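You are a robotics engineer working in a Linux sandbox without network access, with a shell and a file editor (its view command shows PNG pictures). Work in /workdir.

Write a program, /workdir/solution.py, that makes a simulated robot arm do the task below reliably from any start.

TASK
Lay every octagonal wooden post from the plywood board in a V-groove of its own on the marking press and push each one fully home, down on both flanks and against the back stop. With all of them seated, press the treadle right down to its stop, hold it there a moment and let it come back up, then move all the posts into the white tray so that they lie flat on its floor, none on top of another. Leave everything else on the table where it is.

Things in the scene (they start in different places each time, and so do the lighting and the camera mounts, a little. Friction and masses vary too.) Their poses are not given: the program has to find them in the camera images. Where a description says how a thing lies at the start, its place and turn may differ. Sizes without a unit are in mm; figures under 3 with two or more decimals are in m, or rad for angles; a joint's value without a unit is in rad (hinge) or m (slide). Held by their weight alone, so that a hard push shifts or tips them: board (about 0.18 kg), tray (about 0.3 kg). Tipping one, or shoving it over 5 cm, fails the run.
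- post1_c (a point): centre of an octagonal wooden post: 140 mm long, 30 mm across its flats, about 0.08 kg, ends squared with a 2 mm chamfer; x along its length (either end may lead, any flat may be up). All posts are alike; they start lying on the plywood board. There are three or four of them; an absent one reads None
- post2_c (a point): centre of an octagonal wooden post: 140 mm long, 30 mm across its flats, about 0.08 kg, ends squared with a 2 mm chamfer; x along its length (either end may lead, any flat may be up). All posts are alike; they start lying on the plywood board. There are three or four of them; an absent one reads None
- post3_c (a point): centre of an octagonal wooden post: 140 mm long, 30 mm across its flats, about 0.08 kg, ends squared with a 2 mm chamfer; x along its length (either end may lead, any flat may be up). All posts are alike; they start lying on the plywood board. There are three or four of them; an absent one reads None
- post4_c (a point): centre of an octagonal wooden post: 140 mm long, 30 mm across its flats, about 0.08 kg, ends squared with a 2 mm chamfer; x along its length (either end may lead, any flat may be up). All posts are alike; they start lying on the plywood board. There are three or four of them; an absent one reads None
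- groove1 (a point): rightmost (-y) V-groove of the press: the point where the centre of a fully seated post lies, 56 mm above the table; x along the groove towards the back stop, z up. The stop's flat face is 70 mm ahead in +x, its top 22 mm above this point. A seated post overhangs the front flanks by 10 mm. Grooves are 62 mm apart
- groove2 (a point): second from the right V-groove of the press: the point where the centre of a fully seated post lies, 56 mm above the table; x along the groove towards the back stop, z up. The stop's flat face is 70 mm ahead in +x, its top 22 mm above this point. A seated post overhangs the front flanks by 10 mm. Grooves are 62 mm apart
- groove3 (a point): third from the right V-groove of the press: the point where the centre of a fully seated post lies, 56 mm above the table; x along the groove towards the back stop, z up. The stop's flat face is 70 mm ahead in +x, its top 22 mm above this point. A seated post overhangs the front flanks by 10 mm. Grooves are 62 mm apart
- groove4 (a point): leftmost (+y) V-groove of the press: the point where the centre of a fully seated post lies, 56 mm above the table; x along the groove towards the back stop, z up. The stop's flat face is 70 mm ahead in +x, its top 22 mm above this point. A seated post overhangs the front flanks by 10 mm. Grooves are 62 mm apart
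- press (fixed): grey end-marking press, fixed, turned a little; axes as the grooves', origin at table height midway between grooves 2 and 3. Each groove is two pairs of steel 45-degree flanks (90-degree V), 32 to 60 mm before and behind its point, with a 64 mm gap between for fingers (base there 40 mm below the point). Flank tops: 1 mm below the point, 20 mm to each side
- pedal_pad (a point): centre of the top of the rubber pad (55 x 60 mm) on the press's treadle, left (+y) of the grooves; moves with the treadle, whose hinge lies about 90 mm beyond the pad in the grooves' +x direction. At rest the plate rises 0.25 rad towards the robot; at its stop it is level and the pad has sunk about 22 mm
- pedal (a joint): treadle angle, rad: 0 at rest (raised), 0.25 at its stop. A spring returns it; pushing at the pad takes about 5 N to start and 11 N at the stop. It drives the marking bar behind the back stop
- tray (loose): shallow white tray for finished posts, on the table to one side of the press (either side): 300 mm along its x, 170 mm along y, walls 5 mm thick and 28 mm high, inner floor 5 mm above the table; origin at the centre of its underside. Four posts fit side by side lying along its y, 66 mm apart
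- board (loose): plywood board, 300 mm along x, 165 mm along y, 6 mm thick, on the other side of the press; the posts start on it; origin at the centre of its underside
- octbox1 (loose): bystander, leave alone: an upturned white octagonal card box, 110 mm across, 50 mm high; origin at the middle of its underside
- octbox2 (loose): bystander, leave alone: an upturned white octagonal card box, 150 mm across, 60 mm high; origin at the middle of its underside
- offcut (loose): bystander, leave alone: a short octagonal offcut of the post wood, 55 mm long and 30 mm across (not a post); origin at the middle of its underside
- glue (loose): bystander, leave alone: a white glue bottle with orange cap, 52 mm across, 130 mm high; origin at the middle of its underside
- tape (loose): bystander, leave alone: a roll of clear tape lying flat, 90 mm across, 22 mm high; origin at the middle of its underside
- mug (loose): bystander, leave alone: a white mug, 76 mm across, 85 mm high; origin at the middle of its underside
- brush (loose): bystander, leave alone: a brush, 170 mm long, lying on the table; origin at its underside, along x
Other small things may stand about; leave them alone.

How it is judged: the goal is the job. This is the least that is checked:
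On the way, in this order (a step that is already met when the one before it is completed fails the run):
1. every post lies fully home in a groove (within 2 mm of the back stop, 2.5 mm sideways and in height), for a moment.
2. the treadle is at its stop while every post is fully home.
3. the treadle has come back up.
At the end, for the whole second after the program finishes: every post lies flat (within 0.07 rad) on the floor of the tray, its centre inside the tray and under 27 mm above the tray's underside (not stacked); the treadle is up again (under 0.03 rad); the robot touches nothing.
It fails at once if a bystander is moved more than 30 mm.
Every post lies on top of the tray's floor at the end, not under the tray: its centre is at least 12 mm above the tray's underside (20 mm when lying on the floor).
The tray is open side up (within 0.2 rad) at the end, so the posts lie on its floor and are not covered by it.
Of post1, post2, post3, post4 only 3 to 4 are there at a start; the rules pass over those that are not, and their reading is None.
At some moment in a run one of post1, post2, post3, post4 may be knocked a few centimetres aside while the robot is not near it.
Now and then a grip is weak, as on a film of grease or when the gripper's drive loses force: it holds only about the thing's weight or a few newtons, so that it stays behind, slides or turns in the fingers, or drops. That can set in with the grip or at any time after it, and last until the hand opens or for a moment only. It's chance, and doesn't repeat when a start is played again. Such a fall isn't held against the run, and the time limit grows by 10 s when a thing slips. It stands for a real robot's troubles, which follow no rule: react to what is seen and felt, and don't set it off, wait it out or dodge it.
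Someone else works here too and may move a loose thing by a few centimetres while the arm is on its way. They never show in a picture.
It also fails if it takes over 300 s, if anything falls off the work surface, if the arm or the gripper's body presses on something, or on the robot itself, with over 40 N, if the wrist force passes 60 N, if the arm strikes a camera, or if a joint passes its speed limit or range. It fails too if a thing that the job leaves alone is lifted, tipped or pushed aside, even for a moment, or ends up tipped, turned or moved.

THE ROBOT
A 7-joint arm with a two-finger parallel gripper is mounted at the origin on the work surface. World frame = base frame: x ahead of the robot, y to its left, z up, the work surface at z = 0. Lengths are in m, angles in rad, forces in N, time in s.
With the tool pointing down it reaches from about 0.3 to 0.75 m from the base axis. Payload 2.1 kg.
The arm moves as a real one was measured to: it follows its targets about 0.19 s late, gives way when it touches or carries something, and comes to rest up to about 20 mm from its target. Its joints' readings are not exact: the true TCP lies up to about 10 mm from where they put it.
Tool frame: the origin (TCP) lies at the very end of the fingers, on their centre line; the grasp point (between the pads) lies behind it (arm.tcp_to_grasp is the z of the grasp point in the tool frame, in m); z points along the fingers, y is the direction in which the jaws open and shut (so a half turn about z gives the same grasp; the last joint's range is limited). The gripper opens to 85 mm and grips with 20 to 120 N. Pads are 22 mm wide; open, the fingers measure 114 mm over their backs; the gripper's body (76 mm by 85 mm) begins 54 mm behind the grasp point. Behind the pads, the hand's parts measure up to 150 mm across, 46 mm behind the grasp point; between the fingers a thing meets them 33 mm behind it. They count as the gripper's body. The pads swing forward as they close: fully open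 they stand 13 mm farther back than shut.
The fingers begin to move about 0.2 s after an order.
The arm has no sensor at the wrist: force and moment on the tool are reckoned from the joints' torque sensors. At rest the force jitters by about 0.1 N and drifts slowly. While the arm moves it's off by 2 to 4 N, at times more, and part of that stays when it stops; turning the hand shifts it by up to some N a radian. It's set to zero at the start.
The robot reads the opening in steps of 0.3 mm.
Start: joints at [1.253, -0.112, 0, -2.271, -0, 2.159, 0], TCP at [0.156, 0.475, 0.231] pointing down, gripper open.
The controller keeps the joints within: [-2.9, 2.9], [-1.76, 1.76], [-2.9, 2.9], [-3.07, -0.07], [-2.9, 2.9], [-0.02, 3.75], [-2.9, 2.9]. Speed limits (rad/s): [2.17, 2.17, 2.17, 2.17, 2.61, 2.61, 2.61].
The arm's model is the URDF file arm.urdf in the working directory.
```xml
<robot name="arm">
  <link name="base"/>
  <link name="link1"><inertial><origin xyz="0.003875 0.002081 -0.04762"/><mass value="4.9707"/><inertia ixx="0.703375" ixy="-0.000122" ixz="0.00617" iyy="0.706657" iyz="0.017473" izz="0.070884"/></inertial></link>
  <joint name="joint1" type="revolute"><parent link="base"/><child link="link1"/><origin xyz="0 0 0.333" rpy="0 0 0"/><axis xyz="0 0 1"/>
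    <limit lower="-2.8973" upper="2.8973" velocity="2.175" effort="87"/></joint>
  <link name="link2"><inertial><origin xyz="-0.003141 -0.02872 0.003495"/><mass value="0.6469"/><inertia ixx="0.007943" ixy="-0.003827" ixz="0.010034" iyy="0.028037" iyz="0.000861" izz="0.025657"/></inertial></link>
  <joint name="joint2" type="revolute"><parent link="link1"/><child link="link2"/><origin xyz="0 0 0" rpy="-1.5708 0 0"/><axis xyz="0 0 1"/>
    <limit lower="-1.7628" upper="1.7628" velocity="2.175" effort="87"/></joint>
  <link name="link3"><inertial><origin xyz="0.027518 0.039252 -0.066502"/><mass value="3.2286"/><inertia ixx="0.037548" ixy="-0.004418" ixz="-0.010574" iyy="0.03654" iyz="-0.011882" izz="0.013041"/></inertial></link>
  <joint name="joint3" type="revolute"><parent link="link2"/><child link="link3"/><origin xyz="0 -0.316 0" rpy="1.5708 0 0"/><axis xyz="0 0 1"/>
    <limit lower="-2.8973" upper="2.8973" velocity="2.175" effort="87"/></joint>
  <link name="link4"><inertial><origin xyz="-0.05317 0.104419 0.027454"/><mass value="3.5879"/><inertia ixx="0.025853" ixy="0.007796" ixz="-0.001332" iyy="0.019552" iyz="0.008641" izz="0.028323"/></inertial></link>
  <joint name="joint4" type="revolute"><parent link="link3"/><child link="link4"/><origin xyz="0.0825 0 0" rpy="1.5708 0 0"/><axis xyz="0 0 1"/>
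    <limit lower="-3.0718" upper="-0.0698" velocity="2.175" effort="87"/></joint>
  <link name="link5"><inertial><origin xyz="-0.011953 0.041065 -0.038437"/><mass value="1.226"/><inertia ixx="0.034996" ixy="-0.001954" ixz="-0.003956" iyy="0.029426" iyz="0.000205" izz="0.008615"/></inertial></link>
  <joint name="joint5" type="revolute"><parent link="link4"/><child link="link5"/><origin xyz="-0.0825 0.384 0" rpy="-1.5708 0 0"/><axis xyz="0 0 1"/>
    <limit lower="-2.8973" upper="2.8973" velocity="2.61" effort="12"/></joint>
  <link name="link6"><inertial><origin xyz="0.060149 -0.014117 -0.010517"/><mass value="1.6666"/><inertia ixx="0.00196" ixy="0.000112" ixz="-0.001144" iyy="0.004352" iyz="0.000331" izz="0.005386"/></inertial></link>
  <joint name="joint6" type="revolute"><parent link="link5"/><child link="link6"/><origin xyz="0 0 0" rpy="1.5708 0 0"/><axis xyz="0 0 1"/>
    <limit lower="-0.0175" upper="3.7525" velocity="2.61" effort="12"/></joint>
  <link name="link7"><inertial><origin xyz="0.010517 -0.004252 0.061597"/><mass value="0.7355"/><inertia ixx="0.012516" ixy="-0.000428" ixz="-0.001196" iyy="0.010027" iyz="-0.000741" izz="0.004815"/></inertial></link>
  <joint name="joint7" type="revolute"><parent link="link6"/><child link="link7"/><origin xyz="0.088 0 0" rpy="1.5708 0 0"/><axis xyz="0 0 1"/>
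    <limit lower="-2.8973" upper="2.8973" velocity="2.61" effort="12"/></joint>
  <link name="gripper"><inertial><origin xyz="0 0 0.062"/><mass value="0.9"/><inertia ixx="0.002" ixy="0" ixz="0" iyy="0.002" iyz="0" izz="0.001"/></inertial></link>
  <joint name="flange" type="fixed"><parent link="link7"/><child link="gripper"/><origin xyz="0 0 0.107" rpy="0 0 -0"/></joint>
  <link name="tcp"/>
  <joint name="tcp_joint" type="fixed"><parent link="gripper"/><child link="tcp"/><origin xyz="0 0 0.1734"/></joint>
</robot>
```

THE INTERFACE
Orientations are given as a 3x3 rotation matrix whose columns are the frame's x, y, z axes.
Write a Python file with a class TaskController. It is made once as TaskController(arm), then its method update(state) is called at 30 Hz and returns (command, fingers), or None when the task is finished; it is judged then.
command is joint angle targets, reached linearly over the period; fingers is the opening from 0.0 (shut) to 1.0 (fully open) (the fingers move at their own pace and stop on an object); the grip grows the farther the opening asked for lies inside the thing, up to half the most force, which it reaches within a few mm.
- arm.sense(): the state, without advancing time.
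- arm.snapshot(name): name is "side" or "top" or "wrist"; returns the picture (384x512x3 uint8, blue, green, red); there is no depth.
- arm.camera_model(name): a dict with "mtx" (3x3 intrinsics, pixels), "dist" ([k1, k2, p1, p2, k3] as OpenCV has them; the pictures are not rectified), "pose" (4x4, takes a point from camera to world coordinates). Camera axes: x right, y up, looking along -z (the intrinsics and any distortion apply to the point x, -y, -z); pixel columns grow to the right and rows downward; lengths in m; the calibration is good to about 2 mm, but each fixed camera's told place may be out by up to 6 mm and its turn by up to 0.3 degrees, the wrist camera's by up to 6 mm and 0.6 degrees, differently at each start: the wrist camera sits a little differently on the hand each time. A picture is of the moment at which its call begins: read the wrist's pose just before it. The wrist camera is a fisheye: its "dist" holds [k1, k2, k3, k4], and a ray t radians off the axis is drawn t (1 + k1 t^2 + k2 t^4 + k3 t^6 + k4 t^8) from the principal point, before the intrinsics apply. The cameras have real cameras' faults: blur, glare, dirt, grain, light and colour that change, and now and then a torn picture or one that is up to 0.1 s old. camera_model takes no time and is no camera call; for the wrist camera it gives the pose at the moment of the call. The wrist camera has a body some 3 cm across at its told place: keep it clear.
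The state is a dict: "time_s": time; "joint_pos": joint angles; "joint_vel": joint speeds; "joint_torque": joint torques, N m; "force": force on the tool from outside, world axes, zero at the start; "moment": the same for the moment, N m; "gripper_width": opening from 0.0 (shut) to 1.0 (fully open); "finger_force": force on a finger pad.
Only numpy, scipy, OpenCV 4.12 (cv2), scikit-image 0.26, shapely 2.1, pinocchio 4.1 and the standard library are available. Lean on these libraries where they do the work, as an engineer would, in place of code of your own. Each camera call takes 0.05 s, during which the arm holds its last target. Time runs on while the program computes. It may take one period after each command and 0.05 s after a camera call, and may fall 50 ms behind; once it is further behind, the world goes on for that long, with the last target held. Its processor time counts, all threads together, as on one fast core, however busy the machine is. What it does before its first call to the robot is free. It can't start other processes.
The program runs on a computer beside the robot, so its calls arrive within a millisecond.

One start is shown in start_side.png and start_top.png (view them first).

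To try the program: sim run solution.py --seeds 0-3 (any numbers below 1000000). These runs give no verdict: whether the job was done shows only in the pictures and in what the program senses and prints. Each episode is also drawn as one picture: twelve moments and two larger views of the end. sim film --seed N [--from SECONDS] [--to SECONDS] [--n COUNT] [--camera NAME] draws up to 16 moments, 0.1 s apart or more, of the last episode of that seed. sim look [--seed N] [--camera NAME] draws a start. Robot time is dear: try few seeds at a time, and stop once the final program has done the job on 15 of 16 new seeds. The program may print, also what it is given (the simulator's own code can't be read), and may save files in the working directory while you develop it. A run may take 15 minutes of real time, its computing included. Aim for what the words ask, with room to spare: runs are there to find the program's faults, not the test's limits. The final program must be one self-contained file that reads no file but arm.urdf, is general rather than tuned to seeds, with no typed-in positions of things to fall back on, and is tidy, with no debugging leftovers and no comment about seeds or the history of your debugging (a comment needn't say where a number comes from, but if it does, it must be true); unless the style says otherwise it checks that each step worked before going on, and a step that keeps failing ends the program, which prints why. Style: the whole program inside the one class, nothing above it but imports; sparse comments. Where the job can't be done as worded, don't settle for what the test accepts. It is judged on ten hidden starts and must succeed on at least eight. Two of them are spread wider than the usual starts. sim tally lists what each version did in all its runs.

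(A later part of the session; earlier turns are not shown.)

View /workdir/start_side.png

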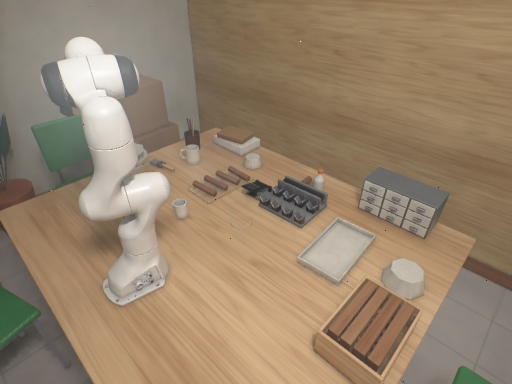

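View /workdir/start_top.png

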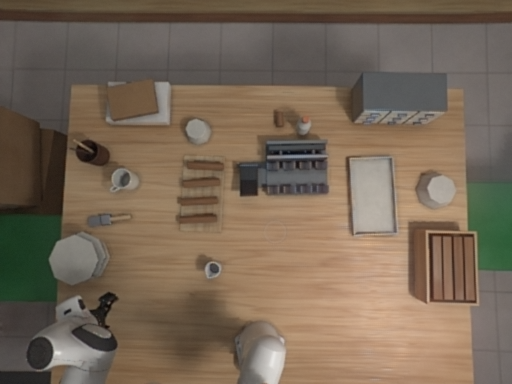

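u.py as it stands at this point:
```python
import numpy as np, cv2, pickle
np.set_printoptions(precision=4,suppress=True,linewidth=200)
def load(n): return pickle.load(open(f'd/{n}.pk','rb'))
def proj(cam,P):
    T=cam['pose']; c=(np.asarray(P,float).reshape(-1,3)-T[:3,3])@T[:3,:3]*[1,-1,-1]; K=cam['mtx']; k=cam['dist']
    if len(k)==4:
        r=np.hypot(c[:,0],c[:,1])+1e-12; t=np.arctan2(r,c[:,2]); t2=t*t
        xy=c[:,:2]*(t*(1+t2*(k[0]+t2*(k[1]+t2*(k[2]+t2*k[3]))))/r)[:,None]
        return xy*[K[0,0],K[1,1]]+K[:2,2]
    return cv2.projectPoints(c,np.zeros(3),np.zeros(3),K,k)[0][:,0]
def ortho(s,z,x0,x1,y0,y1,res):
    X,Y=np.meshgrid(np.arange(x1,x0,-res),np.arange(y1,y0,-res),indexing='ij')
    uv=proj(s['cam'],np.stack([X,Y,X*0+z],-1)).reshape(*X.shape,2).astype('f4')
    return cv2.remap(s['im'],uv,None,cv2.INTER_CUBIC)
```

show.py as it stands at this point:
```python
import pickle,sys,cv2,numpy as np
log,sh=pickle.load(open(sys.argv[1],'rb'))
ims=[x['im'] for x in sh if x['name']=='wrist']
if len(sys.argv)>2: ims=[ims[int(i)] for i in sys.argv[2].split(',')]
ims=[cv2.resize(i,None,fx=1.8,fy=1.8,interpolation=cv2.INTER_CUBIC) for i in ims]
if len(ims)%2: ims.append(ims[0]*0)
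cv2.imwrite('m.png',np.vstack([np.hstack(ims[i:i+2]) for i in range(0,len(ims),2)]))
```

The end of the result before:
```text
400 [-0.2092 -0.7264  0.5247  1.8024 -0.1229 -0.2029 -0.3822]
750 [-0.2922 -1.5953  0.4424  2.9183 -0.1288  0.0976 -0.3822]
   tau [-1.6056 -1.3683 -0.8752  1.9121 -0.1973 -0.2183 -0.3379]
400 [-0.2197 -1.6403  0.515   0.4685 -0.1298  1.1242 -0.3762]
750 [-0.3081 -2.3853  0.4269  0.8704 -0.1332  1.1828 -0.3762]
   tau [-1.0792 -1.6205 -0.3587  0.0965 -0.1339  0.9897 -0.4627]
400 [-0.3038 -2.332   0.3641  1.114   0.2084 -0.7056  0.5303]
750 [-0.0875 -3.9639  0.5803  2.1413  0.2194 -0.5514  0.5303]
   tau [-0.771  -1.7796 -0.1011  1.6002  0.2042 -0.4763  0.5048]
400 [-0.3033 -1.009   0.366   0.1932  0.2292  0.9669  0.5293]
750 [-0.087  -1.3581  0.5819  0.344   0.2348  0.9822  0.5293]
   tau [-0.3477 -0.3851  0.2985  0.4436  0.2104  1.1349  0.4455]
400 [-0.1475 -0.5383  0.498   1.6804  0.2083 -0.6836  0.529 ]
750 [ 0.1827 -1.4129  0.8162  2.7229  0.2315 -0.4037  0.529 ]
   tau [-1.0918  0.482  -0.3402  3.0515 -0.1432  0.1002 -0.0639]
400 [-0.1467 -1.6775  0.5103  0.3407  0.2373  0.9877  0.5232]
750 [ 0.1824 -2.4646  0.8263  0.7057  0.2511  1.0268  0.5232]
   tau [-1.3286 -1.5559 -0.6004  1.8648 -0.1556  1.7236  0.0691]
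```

```bash
cd /workdir; cat > ident.py <<'E'
from u import *
import pinocchio as pin, sys
from scipy.optimize import least_squares
from scipy.signal import savgol_filter
m=pin.buildModelFromUrdf('arm.urdf'); d=m.createData(); f=m.getFrameId('gripper')
log,sh=load(sys.argv[1])
t=np.array([l[0]['time_s'] for l in log]); Q=np.array([l[0]['joint_pos'] for l in log]); C=np.array([l[1] for l in log]); V=np.array([l[0]['joint_vel'] for l in log])
A=savgol_filter(V,5,2,deriv=1,delta=1/30,axis=0)
Js=np.array([pin.computeFrameJacobian(m,d,q,f,pin.LOCAL_WORLD_ALIGNED) for q in Q])
Ma=np.array([pin.rnea(m,d,q,v,a)-pin.computeGeneralizedGravity(m,d,q) for q,v,a in zip(Q,V,A)])
Kq=np.array([40,30,50,25,35,25,10.]); Dq=np.array([4,6,5,5,3,2,1.])
mask=np.abs(V)>.02
def res(x):
    kx,kr,dx,dr,dl,ds=x[:6]; fr=x[6:13]; b=x[13:20]; arm=x[20]; vis=x[21:28]
    Cd=np.stack([np.interp(t-dl,t,C[:,j]) for j in range(7)],1); e=Cd-Q
    tau=Kq*e-ds*Dq*V+np.einsum('nij,ni->nj',Js,np.einsum('nij,nj->ni',Js,e)*([kx]*3+[kr]*3)-np.einsum('nij,nj->ni',Js,V)*([dx]*3+[dr]*3))
    return np.r_[(tau-Ma-arm*A-fr*np.sign(V)-b-vis*V)[mask],vis*.1,b*.1,fr*.01]
r=least_squares(res,np.r_[400,15,37,2,.05,1,np.ones(7)*.5,np.zeros(7),.1,np.zeros(7)],x_scale='jac',loss='soft_l1',f_scale=.1)
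print(r.x[:6],r.x[6:13],r.x[13:20],r.x[20:],np.std(r.fun),mask.sum(0),sep='\n')
E
python3 ident.py a0
```

```text
[346.3398  15.0412  29.098    1.9425   0.1033   1.2154]
[ 0.7724  0.9278 -0.      0.9092 -0.      0.8339  0.4502]
[-0.0077 -1.3169  0.      0.628  -0.      0.1417  0.0927]
[ 0.0525  0.882  -0.0011  0.     -0.4567  0.     -0.2046 -0.1634]
0.08955579488863387
[154 181   0 162   0 109 167]
```

```bash
cd /workdir; python3 -c "
from u import *
rows=[]
for k in range(4):
    log,sh=load(f'a{k}')
    w=[x for x in sh if x['name']=='wrist'][1 if k<3 else 5]
    o=w['im']
    L=np.log(cv2.GaussianBlur(o.astype('f4'),(0,0),.7)+12)
    a=L[...,2]-L[...,1]; b=L[...,1]-L[...,0]
    r=a-.6*b; print(np.median(a),np.median(b),np.median(r),np.percentile(r[100:260,140:380],[10,50,90,95]))
    c=cv2.cvtColor((100+(r-np.median(r))*500).clip(0,255).astype('u1'),cv2.COLOR_GRAY2BGR)
    rows.append(cv2.resize(np.hstack([o[110:280,110:410],c[110:280,110:410]]),None,fx=3,fy=3,interpolation=cv2.INTER_NEAREST))
cv2.imwrite('m.png',np.vstack(rows))
"
```

View /workdir/m.png

```text
0.16269302 0.19311905 0.043575853 [-0.0218  0.0578  0.2207  0.2743]
0.14633524 0.19186616 0.056234166 [0.0039 0.0573 0.1875 0.197 ]
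0.13275528 0.19090295 0.029632993 [-0.0044  0.0426  0.113   0.1326]
0.17527461 0.18417716 0.07164072 [0.0522 0.0752 0.1721 0.1822]
```

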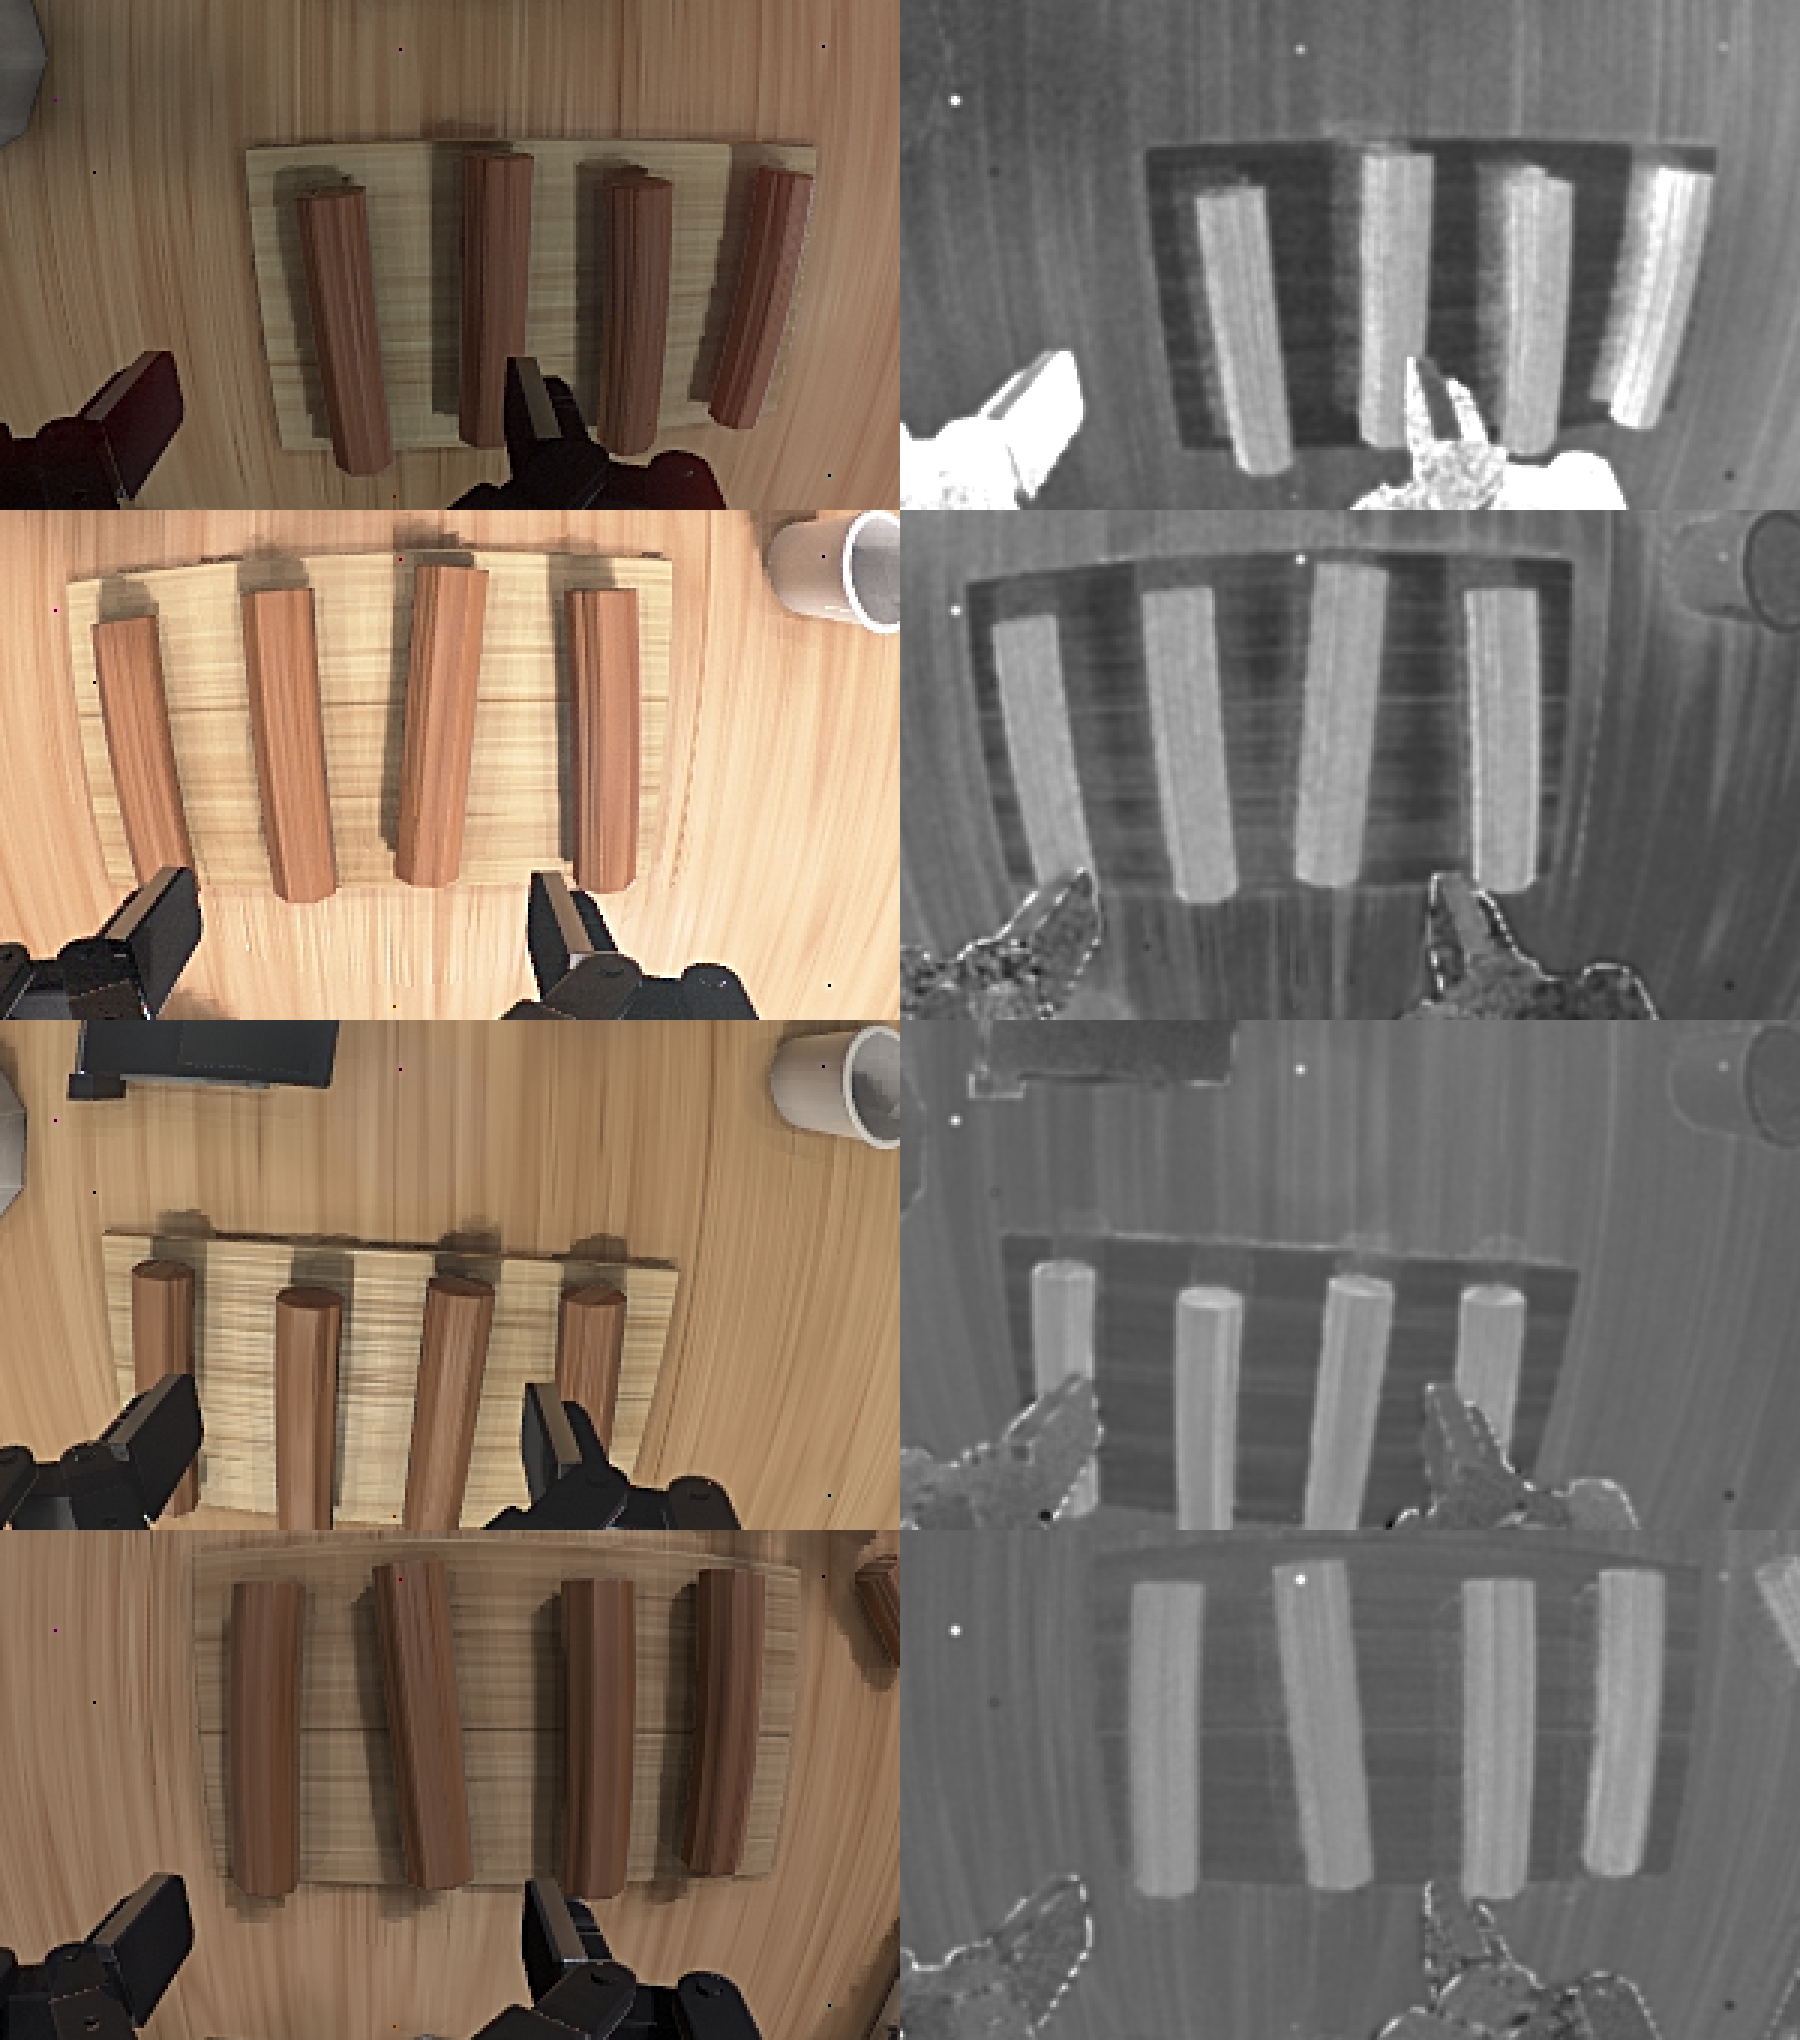

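```bash
cd /workdir; cat > core.py <<'E'
from collections import deque
from types import SimpleNamespace

import cv2
import numpy as np
import pinocchio as pin
from scipy.spatial.transform import Rotation


class TaskController:
    DT = 1 / 30
    KQ = np.array([40, 30, 50, 25, 35, 25, 10.])
    DQ = np.array([4, 6, 5, 5, 3, 2, 1.])
    KX = np.array([400, 400, 400, 15, 15, 15.])
    DX = np.array([37, 37, 37, 2, 2, 2.])
    FRICTION = np.array([.7, .85, 0, .85, .15, .75, .42])
    DELAY = 3

    def __init__(self, arm):
        cv2.setNumThreads(1)
        self.model = pin.buildModelFromUrdf("arm.urdf")
        self.data = self.model.createData()
        self.tcp = self.model.getFrameId("tcp")
        self.flange = self.model.getFrameId("gripper")
        self.arm = arm
        self.state = arm.sense()
        self.q = self.state["joint_pos"].copy()
        T = self.fk(self.q)
        self.mount = np.linalg.inv(T) @ arm.camera_model("wrist")["pose"]
        self.ref = np.r_[T[:3, 3], np.arctan2(T[1, 0], T[0, 0]), 0]
        self.past = deque([self.q] * 6, 6)
        self.trim = np.zeros(7)
        self.sliding = np.zeros(7)
        self.stiff = np.ones(6)
        self.opening = .085
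        self.steps = self.job()

    def update(self, state):
        self.state = state
        if next(self.steps, True):
            return None
        return self.servo(), self.opening / .085

    def fk(self, q):
        pin.framesForwardKinematics(self.model, self.data, q)
        return self.data.oMf[self.tcp].homogeneous.copy()

    def jacobian(self, q, frame):
        return pin.computeFrameJacobian(self.model, self.data, q, frame, pin.LOCAL_WORLD_ALIGNED)

    @staticmethod
    def frame(pose):
        """4x4 matrix of (x, y, z, yaw, pitch, roll); angles left out are zero."""
        a = np.zeros(6)
        a[:len(pose)] = pose
        T = np.eye(4)
        T[:3, :3], T[:3, 3] = pin.rpy.rpyToMatrix(a[5], a[4], a[3]), a[:3]
        return T

    def gap(self, goal, T):
        return np.r_[goal[:3, 3] - T[:3, 3], pin.log3(goal[:3, :3] @ T[:3, :3].T)]

    def ik(self, pose, q):
        goal, q = self.frame([*pose, np.pi]), q.copy()
        for _ in range(30):
            e = self.gap(goal, self.fk(q))
            if np.abs(e).max() < 1e-6:
                break
            J = self.jacobian(q, self.tcp)
            J[:, 2] = 0
            dq = J.T @ np.linalg.solve(J @ J.T + 1e-5 * np.eye(6), e)
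            q += dq * min(1, .4 / np.abs(dq).max())
        return q

    def servo(self):
        self.q = self.ik(self.ref, self.q)
        self.past.append(self.q)
        v = (self.past[-1] - self.past[-2]) / self.DT
        a = (self.past[-1] - 2 * self.past[-2] + self.past[-3]) / self.DT ** 2
        q = self.state["joint_pos"]
        T = self.fk(q)
        R = np.kron(np.eye(2), T[:3, :3])
        e = R @ (self.stiff * (R.T @ self.gap(self.fk(self.past[-1 - self.DELAY]), T)))
        J = self.jacobian(q, self.tcp)
        J[:, 2] = 0
        dq = J.T @ np.linalg.solve(J @ J.T + 1e-4 * np.eye(6), e)
        self.trim = np.clip(self.trim + 2.5 * self.DT * np.clip(dq, -.02, .02), -.08, .08)
        self.sliding = np.clip(self.sliding + v * self.DT / .002 + dq * self.DT * 600, -1, 1)
        J = self.jacobian(self.q, self.flange)
        K = np.diag(self.KQ) + J.T * self.KX @ J
        D = np.diag(self.DQ) + J.T * self.DX @ J
        M = pin.crba(self.model, self.data, self.q)
        torque = self.FRICTION * self.sliding + D @ v + .7 * M @ np.clip(a, -4, 4)
        return self.q + self.trim + np.linalg.solve(K, torque)

    def wait(self, seconds):
        for _ in range(round(seconds / self.DT)):
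            yield

    def move(self, goal, speed=.3):
        start, goal = self.ref, np.r_[goal, 0][:5]
        turn = np.abs(self.ik(goal, self.q) - self.q).max()
        d = np.linalg.norm(goal[:3] - start[:3])
        n = int(max(d / speed, 2.4 * d ** .5, turn * 1.1, .3) / self.DT)
        for u in np.arange(1, n + 1) / n:
            self.ref = start + (goal - start) * u ** 3 * (10 - 15 * u + 6 * u * u)
            yield

    def shot(self, name):
        cam = self.arm.camera_model(name)
        state = self.arm.sense()
        hand = self.fk(state["joint_pos"])
        return SimpleNamespace(image=self.arm.snapshot(name), K=cam["mtx"], dist=cam["dist"], hand=hand,
                               pose=hand @ self.mount if name == "wrist" else cam["pose"],
                               width=state["gripper_width"] * .085, name=name)

    @staticmethod
    def project(view, points):
        c = (points.reshape(-1, 3) - view.pose[:3, 3]) @ view.pose[:3, :3] * [1, -1, -1]
        c[:, 2] = np.maximum(c[:, 2], 1e-3)
        if view.name == "wrist":
            uv = cv2.fisheye.distortPoints((c[:, :2] / c[:, 2:])[None], view.K, view.dist)
        else:
            uv = cv2.projectPoints(c, np.zeros(3), np.zeros(3), view.K, view.dist)[0]
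        return uv.reshape(*points.shape[:-1], 2)

    def plan_view(self, view, picture, centre, half, z, step):
        xs, ys = (c + np.arange(-h, h, step) for c, h in zip(centre, half))
        X, Y = np.meshgrid(xs, ys)
        uv = self.project(view, np.dstack([X, Y, X * 0 + z])).astype("f4")
        return cv2.remap(picture, uv, None, cv2.INTER_LINEAR), np.array([xs[0], ys[0]])

    @staticmethod
    def stencil(outline, yaw, step, rim):
        c, s = np.cos(yaw), np.sin(yaw)
        r = int((np.linalg.norm(outline, axis=1).max() + rim) / step) + 2
        inside = np.zeros((2 * r + 1,) * 2, "u1")
        cv2.fillPoly(inside, [np.int32((outline @ [[c, s], [-s, c]] / step + r) * 16)], 1, shift=4)
        ring = (cv2.distanceTransform(1 - inside, cv2.DIST_L2, 3) <= rim / step) & (inside == 0)
        return (inside / inside.sum() - ring / ring.sum()).astype("f4")

    def match(self, plan, corner, step, outline, yaws, rim):
        scores = np.array([cv2.filter2D(plan, -1, self.stencil(outline, a, step, rim), borderType=cv2.BORDER_CONSTANT) for a in yaws])
        k, row, col = np.unravel_index(scores.argmax(), scores.shape)
        return np.r_[corner + step * np.array([col, row]), 0, yaws[k]], scores.max()

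    PRESS_OUTLINE = np.array([[-66, -118], [138, -118], [138, 118], [60, 118], [60, 225], [-68, 225], [-68, 155], [-35, 155], [-35, 118], [-66, 118]]) / 1000
    TRAY_OUTLINE = np.array([[-150, -85], [150, -85], [150, 85], [-150, 85]]) / 1000

    def survey(self, view):
        plan, corner = self.plan_view(view, view.image, (.52, 0), (.38, .7), .03, .005)
        log = np.log(plan.astype("f4") + 15)
        warm = log[..., 2] - log[..., 0]
        lo, mid = np.percentile(warm, [6, 55])
        grey = np.clip((mid - warm) / (mid - lo), 0, 1).astype("f4")
        press, a = self.match(grey, corner, .005, self.PRESS_OUTLINE, np.arange(-.7, .71, .05), .02)
        cv2.fillPoly(grey, [np.int32((self.PRESS_OUTLINE @ self.frame(press)[:2, :2].T + press[:2] - corner) / .005)], 0)
        tray, b = self.match(grey, corner, .005, self.TRAY_OUTLINE, np.arange(-1.5, 1.6, .06), .02)
        return press, tray, a, b
E
cat > dev.txt <<'E'

import pickle, glob
Base = TaskController
class TaskController(Base):
    def __init__(s, arm):
        np.set_printoptions(precision=4, suppress=True, linewidth=200)
        s.log=[]; s.shots=[]
        super().__init__(arm)
    def shot(s, *a, **k):
        v=super().shot(*a, **k); s.shots.append(dict(vars(v), t=s.state['time_s'], q=s.state['joint_pos'])); return v
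    def update(s, st):
        try: r=super().update(st)
        except Exception:
            import traceback; print(traceback.format_exc()); r=None
        if r is None:
            k=len(glob.glob('d/%s*.pk'%TAG)); print('saved',TAG,k)
            pickle.dump((s.log,s.shots),open('d/%s%d.pk'%(TAG,k),'wb')); return None
        s.log.append((st,r[0].copy(),r[1],s.ref.copy(),s.q.copy(),s.trim.copy()))
        return r
E
cat > probe_job.txt <<'E'
    def job(s):
        press,tray,a,b=s.survey(s.shot('top')); print(press,tray,a,b)
        s.shot('wrist')
        P=s.frame(press)
        for p,yaw,w in (((.03,.03,.2),0,.085),((.03,.05,.13),0,.085),((0,-.093,.11),0,.05),((0,.093,.11),0,.05),((0,.16,.15),0,0),((.02,.1,.15),1.5,.03),((.02,-.03,.15),-1.2,.05),((-.1,0.03,.15),0,.085)):
            s.opening=w
            yield from s.move(np.r_[(P@[*p,1])[:3],press[3]+yaw])
            o=[]
            for t in (.2,.3,.3):
                yield from s.wait(t)
                o.append(np.round(1000*s.gap(s.fk(s.q),s.fk(s.state['joint_pos'])),1))
            print(*o, s.state['gripper_width']*85,s.state['force']); s.shot('wrist')
TAG='b'
E
cat core.py dev.txt probe_job.txt > probe.py; time sim run probe.py --seeds 4-5; python3 ident.py b0 2>&1 | tail -7
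```

```text
seed 4: ran (19.87 s, 0.17 s of it while the program computed)
  peaks (forces smoothed over 0.04 s; joint_speed as a share of its limit): {'wrist_N': 2.24, 'joint_speed': 0.7}
  printed:
    [ 0.625 -0.145  0.     0.   ] [ 0.58  -0.405  0.     0.   ] 0.75346935 0.76905835
    [-3.2  0.6  1.6  1.4 -2.9 -0.9] [ 1.1 -0.2 -0.9  1.1 -4.1 -0.9] [ 1.8 -0.3 -1.7  1.7  0.  -0.9] 85.10351288056205 [ 3.8684  3.6818 -0.1477]
    [ 0.3 -3.4  9.1  1.6  0.2 -1.4] [-2.7 -0.5 -0.3  1.8  1.8  2.3] [-2.1  2.6 -4.   2.   2.9  1.5] 85.10351288056205 [ 1.1013  4.8029 -1.1535]
    [ 0.9  3.1  1.3 -3.6  2.3 -7.7] [-3.6 -6.5  0.5 -3.   3.8 -0. ] [-2.3 -3.   0.5 -2.8  3.7  5.5] 49.86533957845433 [ 2.1839  3.0037 -0.3415]
    [ 3.6 -1.1 -1.7  1.   0.  10. ] [ 2.5  5.7 -1.7  1.6  1.6  0.6] [ 0.1  2.6  0.1  1.6  1.4 -5.2] 49.86533957845433 [ 0.7609  2.1844 -0.5941]
    [-0.9 -6.1 -5.7  1.3  1.4  3.2] [ 1.9  3.8 -1.3  1.4 -2.6  1.9] [ 2.7  4.   1.1  1.1 -2.   0.1] 0.0 [0.5673 3.9276 0.8127]
    [ 0.1  0.4  0.3  1.1 -2.2 -3.8] [ 0.1  0.3  0.3  0.6 -2.1 -3.5] [ 0.1  0.2  0.3 -0.1 -2.1 -1.2] 29.919203747072597 [ 1.6118  1.2636 -0.1673]
    [ 0.   0.   0.1 -0.  -0.6 -1.7] [ 0.   0.   0.1 -0.  -0.6 -1.7] [ 0.   0.   0.1 -0.  -0.6 -1.7] 49.86533957845433 [3.405  4.6513 0.5295]
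    [  7.1  -1.7  -1.9  -0.1   3.  -12.2] [ 1.5 -0.5  1.4 -0.5  1.   9.5] [-1.   0.1  1.9 -1.  -1.6  9.5] 85.10351288056205 [ 1.1116  2.45   -0.0985]
    saved b 0
seed 5: ran (19.57 s, 0.17 s of it while the program computed)
  peaks (forces smoothed over 0.04 s; joint_speed as a share of its limit): {'wrist_N': 2.29, 'joint_speed': 0.69}
  printed:
    [ 0.605 -0.05   0.    -0.05 ] [0.505 0.325 0.    0.   ] 0.7383937 0.6635794
    [-3.7  0.4  2.5  0.7 -3.7 -0.8] [ 1.1  0.1 -1.4  0.6 -2.6 -1. ] [ 2.2  0.  -2.   0.7 -0.3 -1. ] 85.10351288056205 [ 2.5205 -1.7221 -0.6328]
    [ 0.5 -4.   9.6  0.9  0.1 -1.3] [-1.9 -0.3 -0.6  0.9  1.9  4.7] [-1.8  2.6 -4.5  0.9  3.4  0.8] 85.10351288056205 [ 3.6571 -1.0206 -0.4942]
    [ 1.5  3.7  1.1 -0.5 -0.1 -9.1] [-1.4 -6.3 -0.4  0.1  2.3 -1.4] [-0.6 -2.7 -0.4  0.3  2.3  4.6] 49.86533957845433 [ 3.3305 -1.1137 -0.6267]
    [ 2.  -1.6 -1.8  0.7  2.3 10.3] [0.  6.1 0.2 0.9 1.1 0.5] [-0.7  2.6  0.6  0.7  0.6 -5.2] 49.86533957845433 [ 3.3665 -1.2357  0.0968]
    [-0.6 -6.4 -4.8  0.7  0.9  2. ] [ 0.9  3.5  0.   1.4 -3.   1.9] [ 1.4  4.2  1.6  1.  -2.1  0.5] 0.0 [ 3.7116 -0.6932  0.4129]
    [ 0.2 -0.1  0.2 -1.7 -2.2 -2.8] [ 0.2 -0.2  0.2 -1.7 -2.2 -2.8] [ 0.2 -0.2  0.2 -1.7 -2.2  6.1] 29.919203747072597 [-1.0526 -0.2546  0.0415]
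    [ 0.   0.1  0.2  0.4 -0.3 -1.8] [-0.2  0.1  0.3  0.4 -0.3 -1.8] [-0.2  0.1  0.3  0.4 -0.3 -1.8] 49.86533957845433 [ 2.157  -2.642  -0.1001]
    [  6.7  -1.1  -2.1  -0.1   4.3 -13.9] [ 0.8 -0.9  0.6 -0.1  2.3  8.6] [-1.4 -0.8  1.7 -0.2 -0.7  8.5] 85.10351288056205 [ 1.3378 -2.4456  0.4541]
    saved b 1
seed 4 drawn, picture: /workdir/pics/film_7_4.png
seed 5 drawn, picture: /workdir/pics/film_7_5.png
2 run
[364.2857  15.5215  31.5118   1.9892   0.1065   1.1128]
[0.7422 1.1467 0.5619 0.9118 0.6761 0.8569 0.4662]
[ 0.0523 -1.591  -0.0182  0.6115 -0.0067  0.135   0.0776]
[ 0.0506  0.7425  0.1326 -0.489  -0.0978 -0.0005 -0.1782 -0.1389]
0.15773686142250268
[315 294  12 339   3 239 332]

real	0m15.476s
user	0m0.016s
sys	0m0.012s
```

```bash
cd /workdir; cat > ident2.py <<'E'
from u import *
import pinocchio as pin, sys
from scipy.optimize import least_squares
from scipy.signal import savgol_filter, lfilter
m=pin.buildModelFromUrdf('arm.urdf'); d=m.createData(); f=m.getFrameId('gripper')
Ds=[]
for n in sys.argv[1:]:
    log,sh=load(n)
    t=np.array([l[0]['time_s'] for l in log]); Q=np.array([l[0]['joint_pos'] for l in log]); C=np.array([l[1] for l in log]); V=np.array([l[0]['joint_vel'] for l in log])
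    A=np.gradient(V,t,axis=0)
    Js=np.array([pin.computeFrameJacobian(m,d,q,f,pin.LOCAL_WORLD_ALIGNED) for q in Q])
    Ma=np.array([pin.rnea(m,d,q,v,a)-pin.computeGeneralizedGravity(m,d,q) for q,v,a in zip(Q,V,A)])
    G=np.array([pin.computeGeneralizedGravity(m,d,q).copy() for q in Q])
    tt=np.arange(0,t[-1],.002); tk=np.stack([t,t+1/30-1e-4],1).ravel(); Ck=np.stack([np.vstack([C[:1],C[:-1]]),C],1).reshape(-1,7)
    Cf=np.stack([np.interp(tt,tk,Ck[:,j]) for j in range(7)],1)
    Ds.append((t,Q,V,A,Js,Ma,G,tt,Cf))
Kq=np.array([40,30,50,25,35,25,10.]); Dq=np.array([4,6,5,5,3,2,1.])
def res(x):
    kx,kr,dx,dr,dl,tf=x[:6]; fr=x[6:13]; b=x[13:20]; vis=x[20:27]; arm,ms,gs=x[27:30]; out=[]
    for t,Q,V,A,Js,Ma,G,tt,Cf in Ds:
        al=np.exp(-.002/abs(tf)); F=lfilter([1-al],[1,-al],Cf-Cf[0],axis=0)+Cf[0]
        Cd=np.stack([np.interp(t-dl,tt,F[:,j]) for j in range(7)],1); e=Cd-Q
        tau=Kq*e-Dq*V+np.einsum('nij,ni->nj',Js,np.einsum('nij,nj->ni',Js,e)*([kx]*3+[kr]*3)-np.einsum('nij,nj->ni',Js,V)*([dx]*3+[dr]*3))
        out.append((tau-ms*Ma-arm*A-fr*np.sign(V)-b-vis*V-gs*G)[np.abs(V)>.02])
    return np.r_[np.concatenate(out),vis*.1,b*.1,fr*.01]
r=least_squares(res,np.r_[400,15,37,2,.05,.02,np.ones(7)*.5,np.zeros(14),.1,1,0],x_scale='jac',loss='soft_l1',f_scale=.1)
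print(r.x[:6],r.x[6:13],r.x[13:20],r.x[20:27],r.x[27:],np.std(r.fun),sep='\n')
E
python3 ident2.py a0 b0 b1; python3 show.py d/b0.pk 2>/dev/null || true
cat > show.py <<'E'
import pickle,sys,cv2,numpy as np
log,sh=pickle.load(open(sys.argv[1],'rb'))
ims=[x['image'] for x in sh if x['name']=='wrist']
if len(sys.argv)>2: ims=[ims[int(i)] for i in sys.argv[2].split(',')]
ims=[cv2.resize(i[30:330,60:450],None,fx=1.6,fy=1.6,interpolation=cv2.INTER_CUBIC) for i in ims]
while len(ims)%3: ims.append(ims[0]*0)
cv2.imwrite('m.png',np.vstack([np.hstack(ims[i:i+3]) for i in range(0,len(ims),3)]))
E
python3 show.py d/b0.pk
```

View /workdir/m.png

```text
[376.7448  14.3019  32.3746   1.8046   0.065    0.0106]
[0.7589 1.1605 0.7076 0.9347 0.6888 0.8242 0.4428]
[ 0.042  -0.0747  0.0379 -0.2442 -0.0069  0.0342  0.0769]
[ 1.1537  0.6019 -0.534   0.4659 -0.0014  0.0447 -0.0145]
[0.0446 0.9887 0.0397]
0.09168952592306231
```

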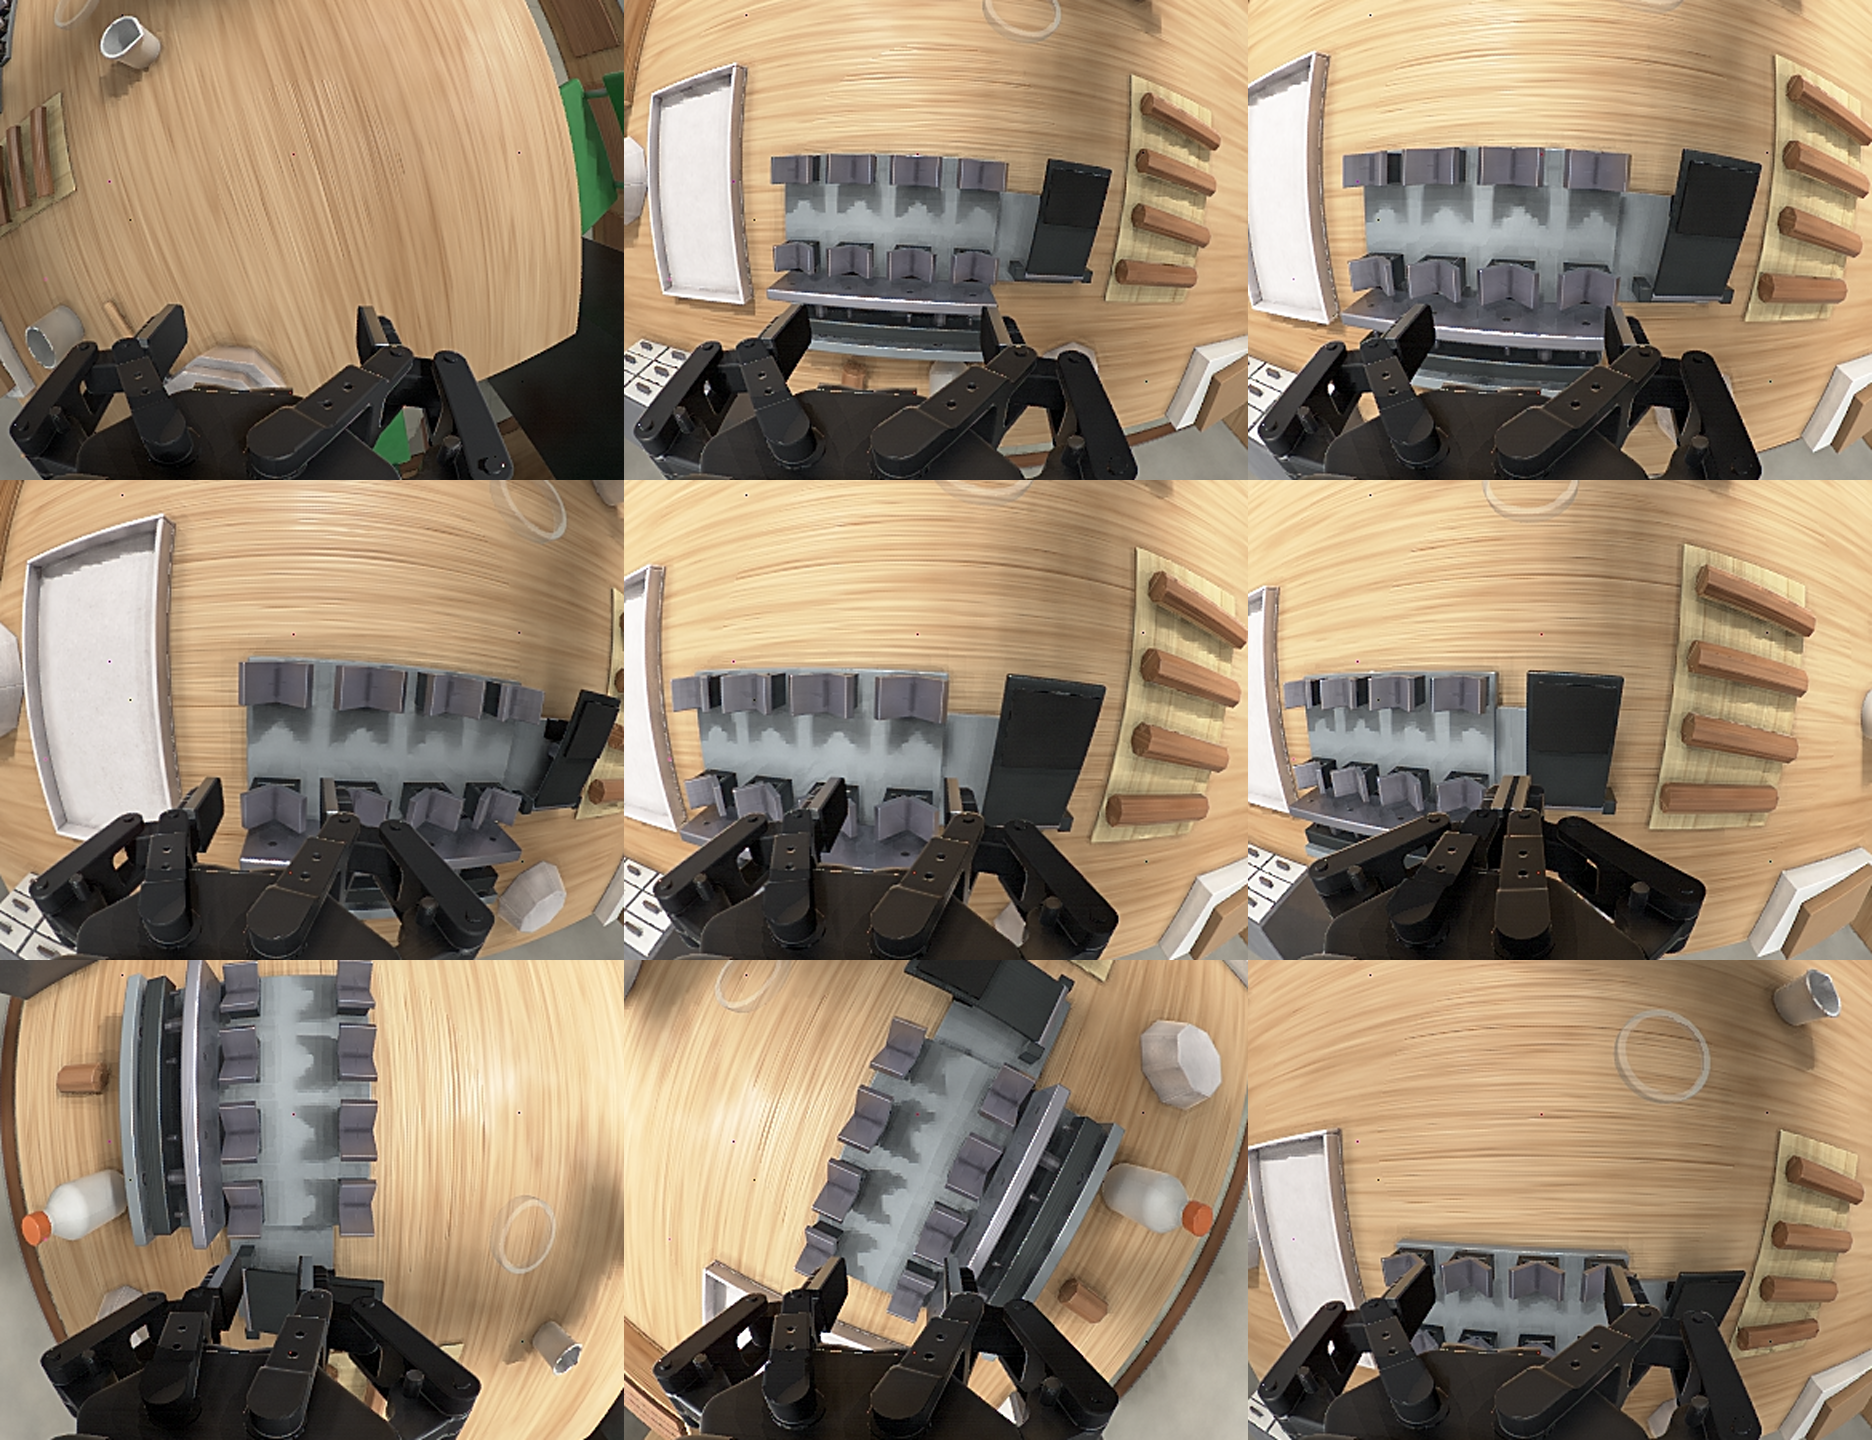

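```bash
cd /workdir; python3 - <<'E'
import re
s=open('core.py').read()
a=s.index("        self.trim = np.clip(self.trim"); b=s.index("    def wait(")
s=s[:a]+'''        self.trim = np.clip(self.trim + self.KI * self.DT * np.clip(dq, -.02, .02), -.08, .08)
        self.sliding = np.clip(self.sliding + v * self.DT / self.W + dq * self.DT * self.KS, -1, 1)
        J = self.jacobian(self.q, self.flange)
        K = np.diag(self.KQ) + J.T * self.KX @ J
        D = np.diag(self.DQ) + J.T * self.DX @ J
        weight = pin.computeGeneralizedGravity(self.model, self.data, self.q).copy()
        inertial = pin.rnea(self.model, self.data, self.q, v, np.clip(a, -8, 8)) - weight + .045 * a
        torque = self.FRICTION * self.sliding + self.SAG + D @ v + inertial + .04 * weight
        return self.q + self.trim + np.linalg.solve(K, torque)

'''+s[b:]
s=s.replace("[400, 400, 400, 15, 15, 15.]","[377, 377, 377, 14.3, 14.3, 14.3]").replace("[37, 37, 37, 2, 2, 2.]","[33, 33, 33, 1.8, 1.8, 1.8]")
s=s.replace("    FRICTION = np.array([.7, .85, 0, .85, .15, .75, .42])","    FRICTION = np.array([.74, 1.1, 0, .9, .6, .8, .43])\n    SAG = np.array([.04, -.07, 0, -.24, 0, .03, .08])\n    KI=1.5; KS=100; W=.002")
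open('core.py','w').write(s)
E
cat > sur.py <<'E'
from u import *
import pinocchio as pin, core
m=pin.buildModelFromUrdf('arm.urdf'); d=m.createData(); f=m.getFrameId('gripper')
Kq=np.array([40,30,50,25,35,25,10.]); Dq=np.array([4,6,5,5,3,2,1.])
def run(fs=1,gs=.04,**kw):
    fr=np.array([.76,1.16,.5,.93,.65,.82,.44])*fs; b=np.array([.04,-.07,.04,-.24,0,.03,.08]); vis=np.array([1.15,.6,0,.46,0,0,0])
    q=np.array([1.253,-.1087,0,-2.27,0,2.159,0]); v=np.zeros(7); out=[]; mx=[]
    class A:
        def sense(s): return dict(joint_pos=q.copy())
        def camera_model(s,n): return dict(pose=np.eye(4))
    class C(core.TaskController):
        def job(s):
            for p in ((.6,-.1,.2,0),(.6,-.09,.13,0),(.55,-.2,.11,0),(.553,-.202,.05,0.02),(.56,-.202,.05,0.02),(.56,-.2,.12,0),(.5,.3,.12,1.5),(.5,.3,.055,1.5),(.503,.298,.055,1.53),(.503,.298,.012,1.53)):
                yield from s.move(np.array(p)); o=[]
                for t in (.2,.3,.5):
                    yield from s.wait(t); e=s.gap(s.fk(s.q),s.fk(s.state['joint_pos'])); o+=[np.linalg.norm(e[:3]),np.linalg.norm(e[3:])]
                out.append(o)
    for k,x in kw.items(): setattr(C,k,x)
    a=A(); c=C(a); h=1/300; hist=[q.copy()]*23; last=q.copy()
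    while True:
        r=c.update(a.sense())
        if r is None: break
        mx.append(np.linalg.norm(c.gap(c.fk(c.past[-4]),c.fk(q))[:3]))
        J=pin.computeFrameJacobian(m,d,q,f,pin.LOCAL_WORLD_ALIGNED); K=np.diag(Kq)+J.T*([377]*3+[14.3]*3)@J; D=np.diag(Dq+vis)+J.T*([32.4]*3+[1.8]*3)@J
        M=pin.crba(m,d,q)+.045*np.eye(7); G=pin.computeGeneralizedGravity(m,d,q).copy(); n=pin.rnea(m,d,q,v,v*0)-G; H=M+h*D; dg=np.diag(H)
        for i in range(10):
            hist.append(last+(r[0]-last)*(i+1)/10); rhs=M@v+h*(K@(hist[-23]-q)-n-b-gs*G)
            for it in range(4):
                for j in range(7):
                    z=rhs[j]-H[j]@v+dg[j]*v[j]; v[j]=np.sign(z)*max(abs(z)-h*fr[j],0)/dg[j]
            q=q+h*v
        last=r[0]
    out=np.array(out)*1000
    print(fs,gs,kw,out.mean(0).round(1),out.max(0).round(1),np.round(max(mx)*1000,1))
if __name__=='__main__':
  from multiprocessing import Pool
  def g(a): run(*a[0],**a[1])
  Pool(4).map(g,[(x,dict(KI=ki,KS=ks,W=w)) for ki,ks,w in((1.5,100,.002),(1.5,0,.002),(1.5,250,.002),(.8,150,.002),(2.5,150,.002),(1.5,150,.0005)) for x in ((1,.04),(1.2,.03),(.85,.05))])
E
time python3 sur.py | sort -t{ -k2
```

```text
1.2 0.03 {'KI': 0.8, 'KS': 150, 'W': 0.002} [2.4 3.9 2.2 3.7 1.9 3.1] [4.  6.6 3.8 5.6 3.3 4.4] 6.4
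1 0.04 {'KI': 0.8, 'KS': 150, 'W': 0.002} [2.9 3.4 2.9 3.4 2.7 3.3] [4.2 5.  4.2 6.5 3.6 6.3] 6.4
0.85 0.05 {'KI': 0.8, 'KS': 150, 'W': 0.002} [3.6 5.9 3.6 5.9 2.5 5.1] [5.2 9.8 5.  9.9 4.6 8.1] 6.3
1.2 0.03 {'KI': 1.5, 'KS': 0, 'W': 0.002} [3.2 4.6 2.8 4.1 2.2 2.8] [ 5.9 10.3  3.9  8.9  3.8  6.5] 9.6
1 0.04 {'KI': 1.5, 'KS': 0, 'W': 0.002} [3.5 6.3 3.2 5.1 2.6 3.8] [ 6.9 16.5  5.6 10.7  3.6  9.8] 9.7
0.85 0.05 {'KI': 1.5, 'KS': 0, 'W': 0.002} [3.8 8.  3.7 7.1 2.8 6.6] [ 6.1 15.3  4.9 15.8  4.  16.6] 9.8
1.2 0.03 {'KI': 1.5, 'KS': 100, 'W': 0.002} [2.7 4.4 2.5 3.9 2.  2.8] [4.  8.9 3.9 7.2 3.5 6.5] 8.5
1 0.04 {'KI': 1.5, 'KS': 100, 'W': 0.002} [3.4 4.8 3.4 4.5 2.3 4.9] [ 5.   9.3  4.7  9.1  3.1 10.3] 8.4
0.85 0.05 {'KI': 1.5, 'KS': 100, 'W': 0.002} [3.7 8.  3.3 8.3 2.5 4.6] [ 5.7 14.6  5.2 15.   4.6  7. ] 8.3
1.2 0.03 {'KI': 1.5, 'KS': 150, 'W': 0.0005} [2.5 4.2 2.2 3.6 1.7 2.6] [4.2 9.2 4.  7.1 2.8 5.6] 8.7
1 0.04 {'KI': 1.5, 'KS': 150, 'W': 0.0005} [3.1 4.3 2.9 4.2 1.9 4.3] [4.8 8.6 4.6 6.9 2.6 9.3] 8.1
0.85 0.05 {'KI': 1.5, 'KS': 150, 'W': 0.0005} [3.6 6.7 2.9 7.3 2.1 4.8] [ 6.4 11.6  5.1 13.3  3.2  8.7] 7.9
1.2 0.03 {'KI': 1.5, 'KS': 250, 'W': 0.002} [2.6 4.4 2.3 3.9 1.7 3.1] [4.  9.6 3.9 7.3 2.9 5.6] 7.9
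1 0.04 {'KI': 1.5, 'KS': 250, 'W': 0.002} [3.5 4.  3.3 4.2 1.6 3.3] [4.7 6.9 4.4 7.6 1.9 5.7] 7.1
0.85 0.05 {'KI': 1.5, 'KS': 250, 'W': 0.002} [3.8 5.6 3.1 5.3 2.1 3.7] [ 5.4  9.9  4.3 10.4  3.7  6.5] 6.2
1.2 0.03 {'KI': 2.5, 'KS': 150, 'W': 0.002} [3.4 5.8 2.8 4.5 1.8 3.4] [ 5.1 14.6  4.2  9.1  4.   9.5] 9.1
1 0.04 {'KI': 2.5, 'KS': 150, 'W': 0.002} [3.8 6.1 2.7 7.3 1.8 4.7] [ 6.1 13.7  5.7 12.5  3.2  8.8] 7.9
0.85 0.05 {'KI': 2.5, 'KS': 150, 'W': 0.002} [4.3 7.1 3.2 7.5 2.6 4.1] [ 7.4 17.7  7.5 13.1  4.   7.5] 8.9

real	0m3.277s
user	0m9.575s
sys	0m0.085s
```

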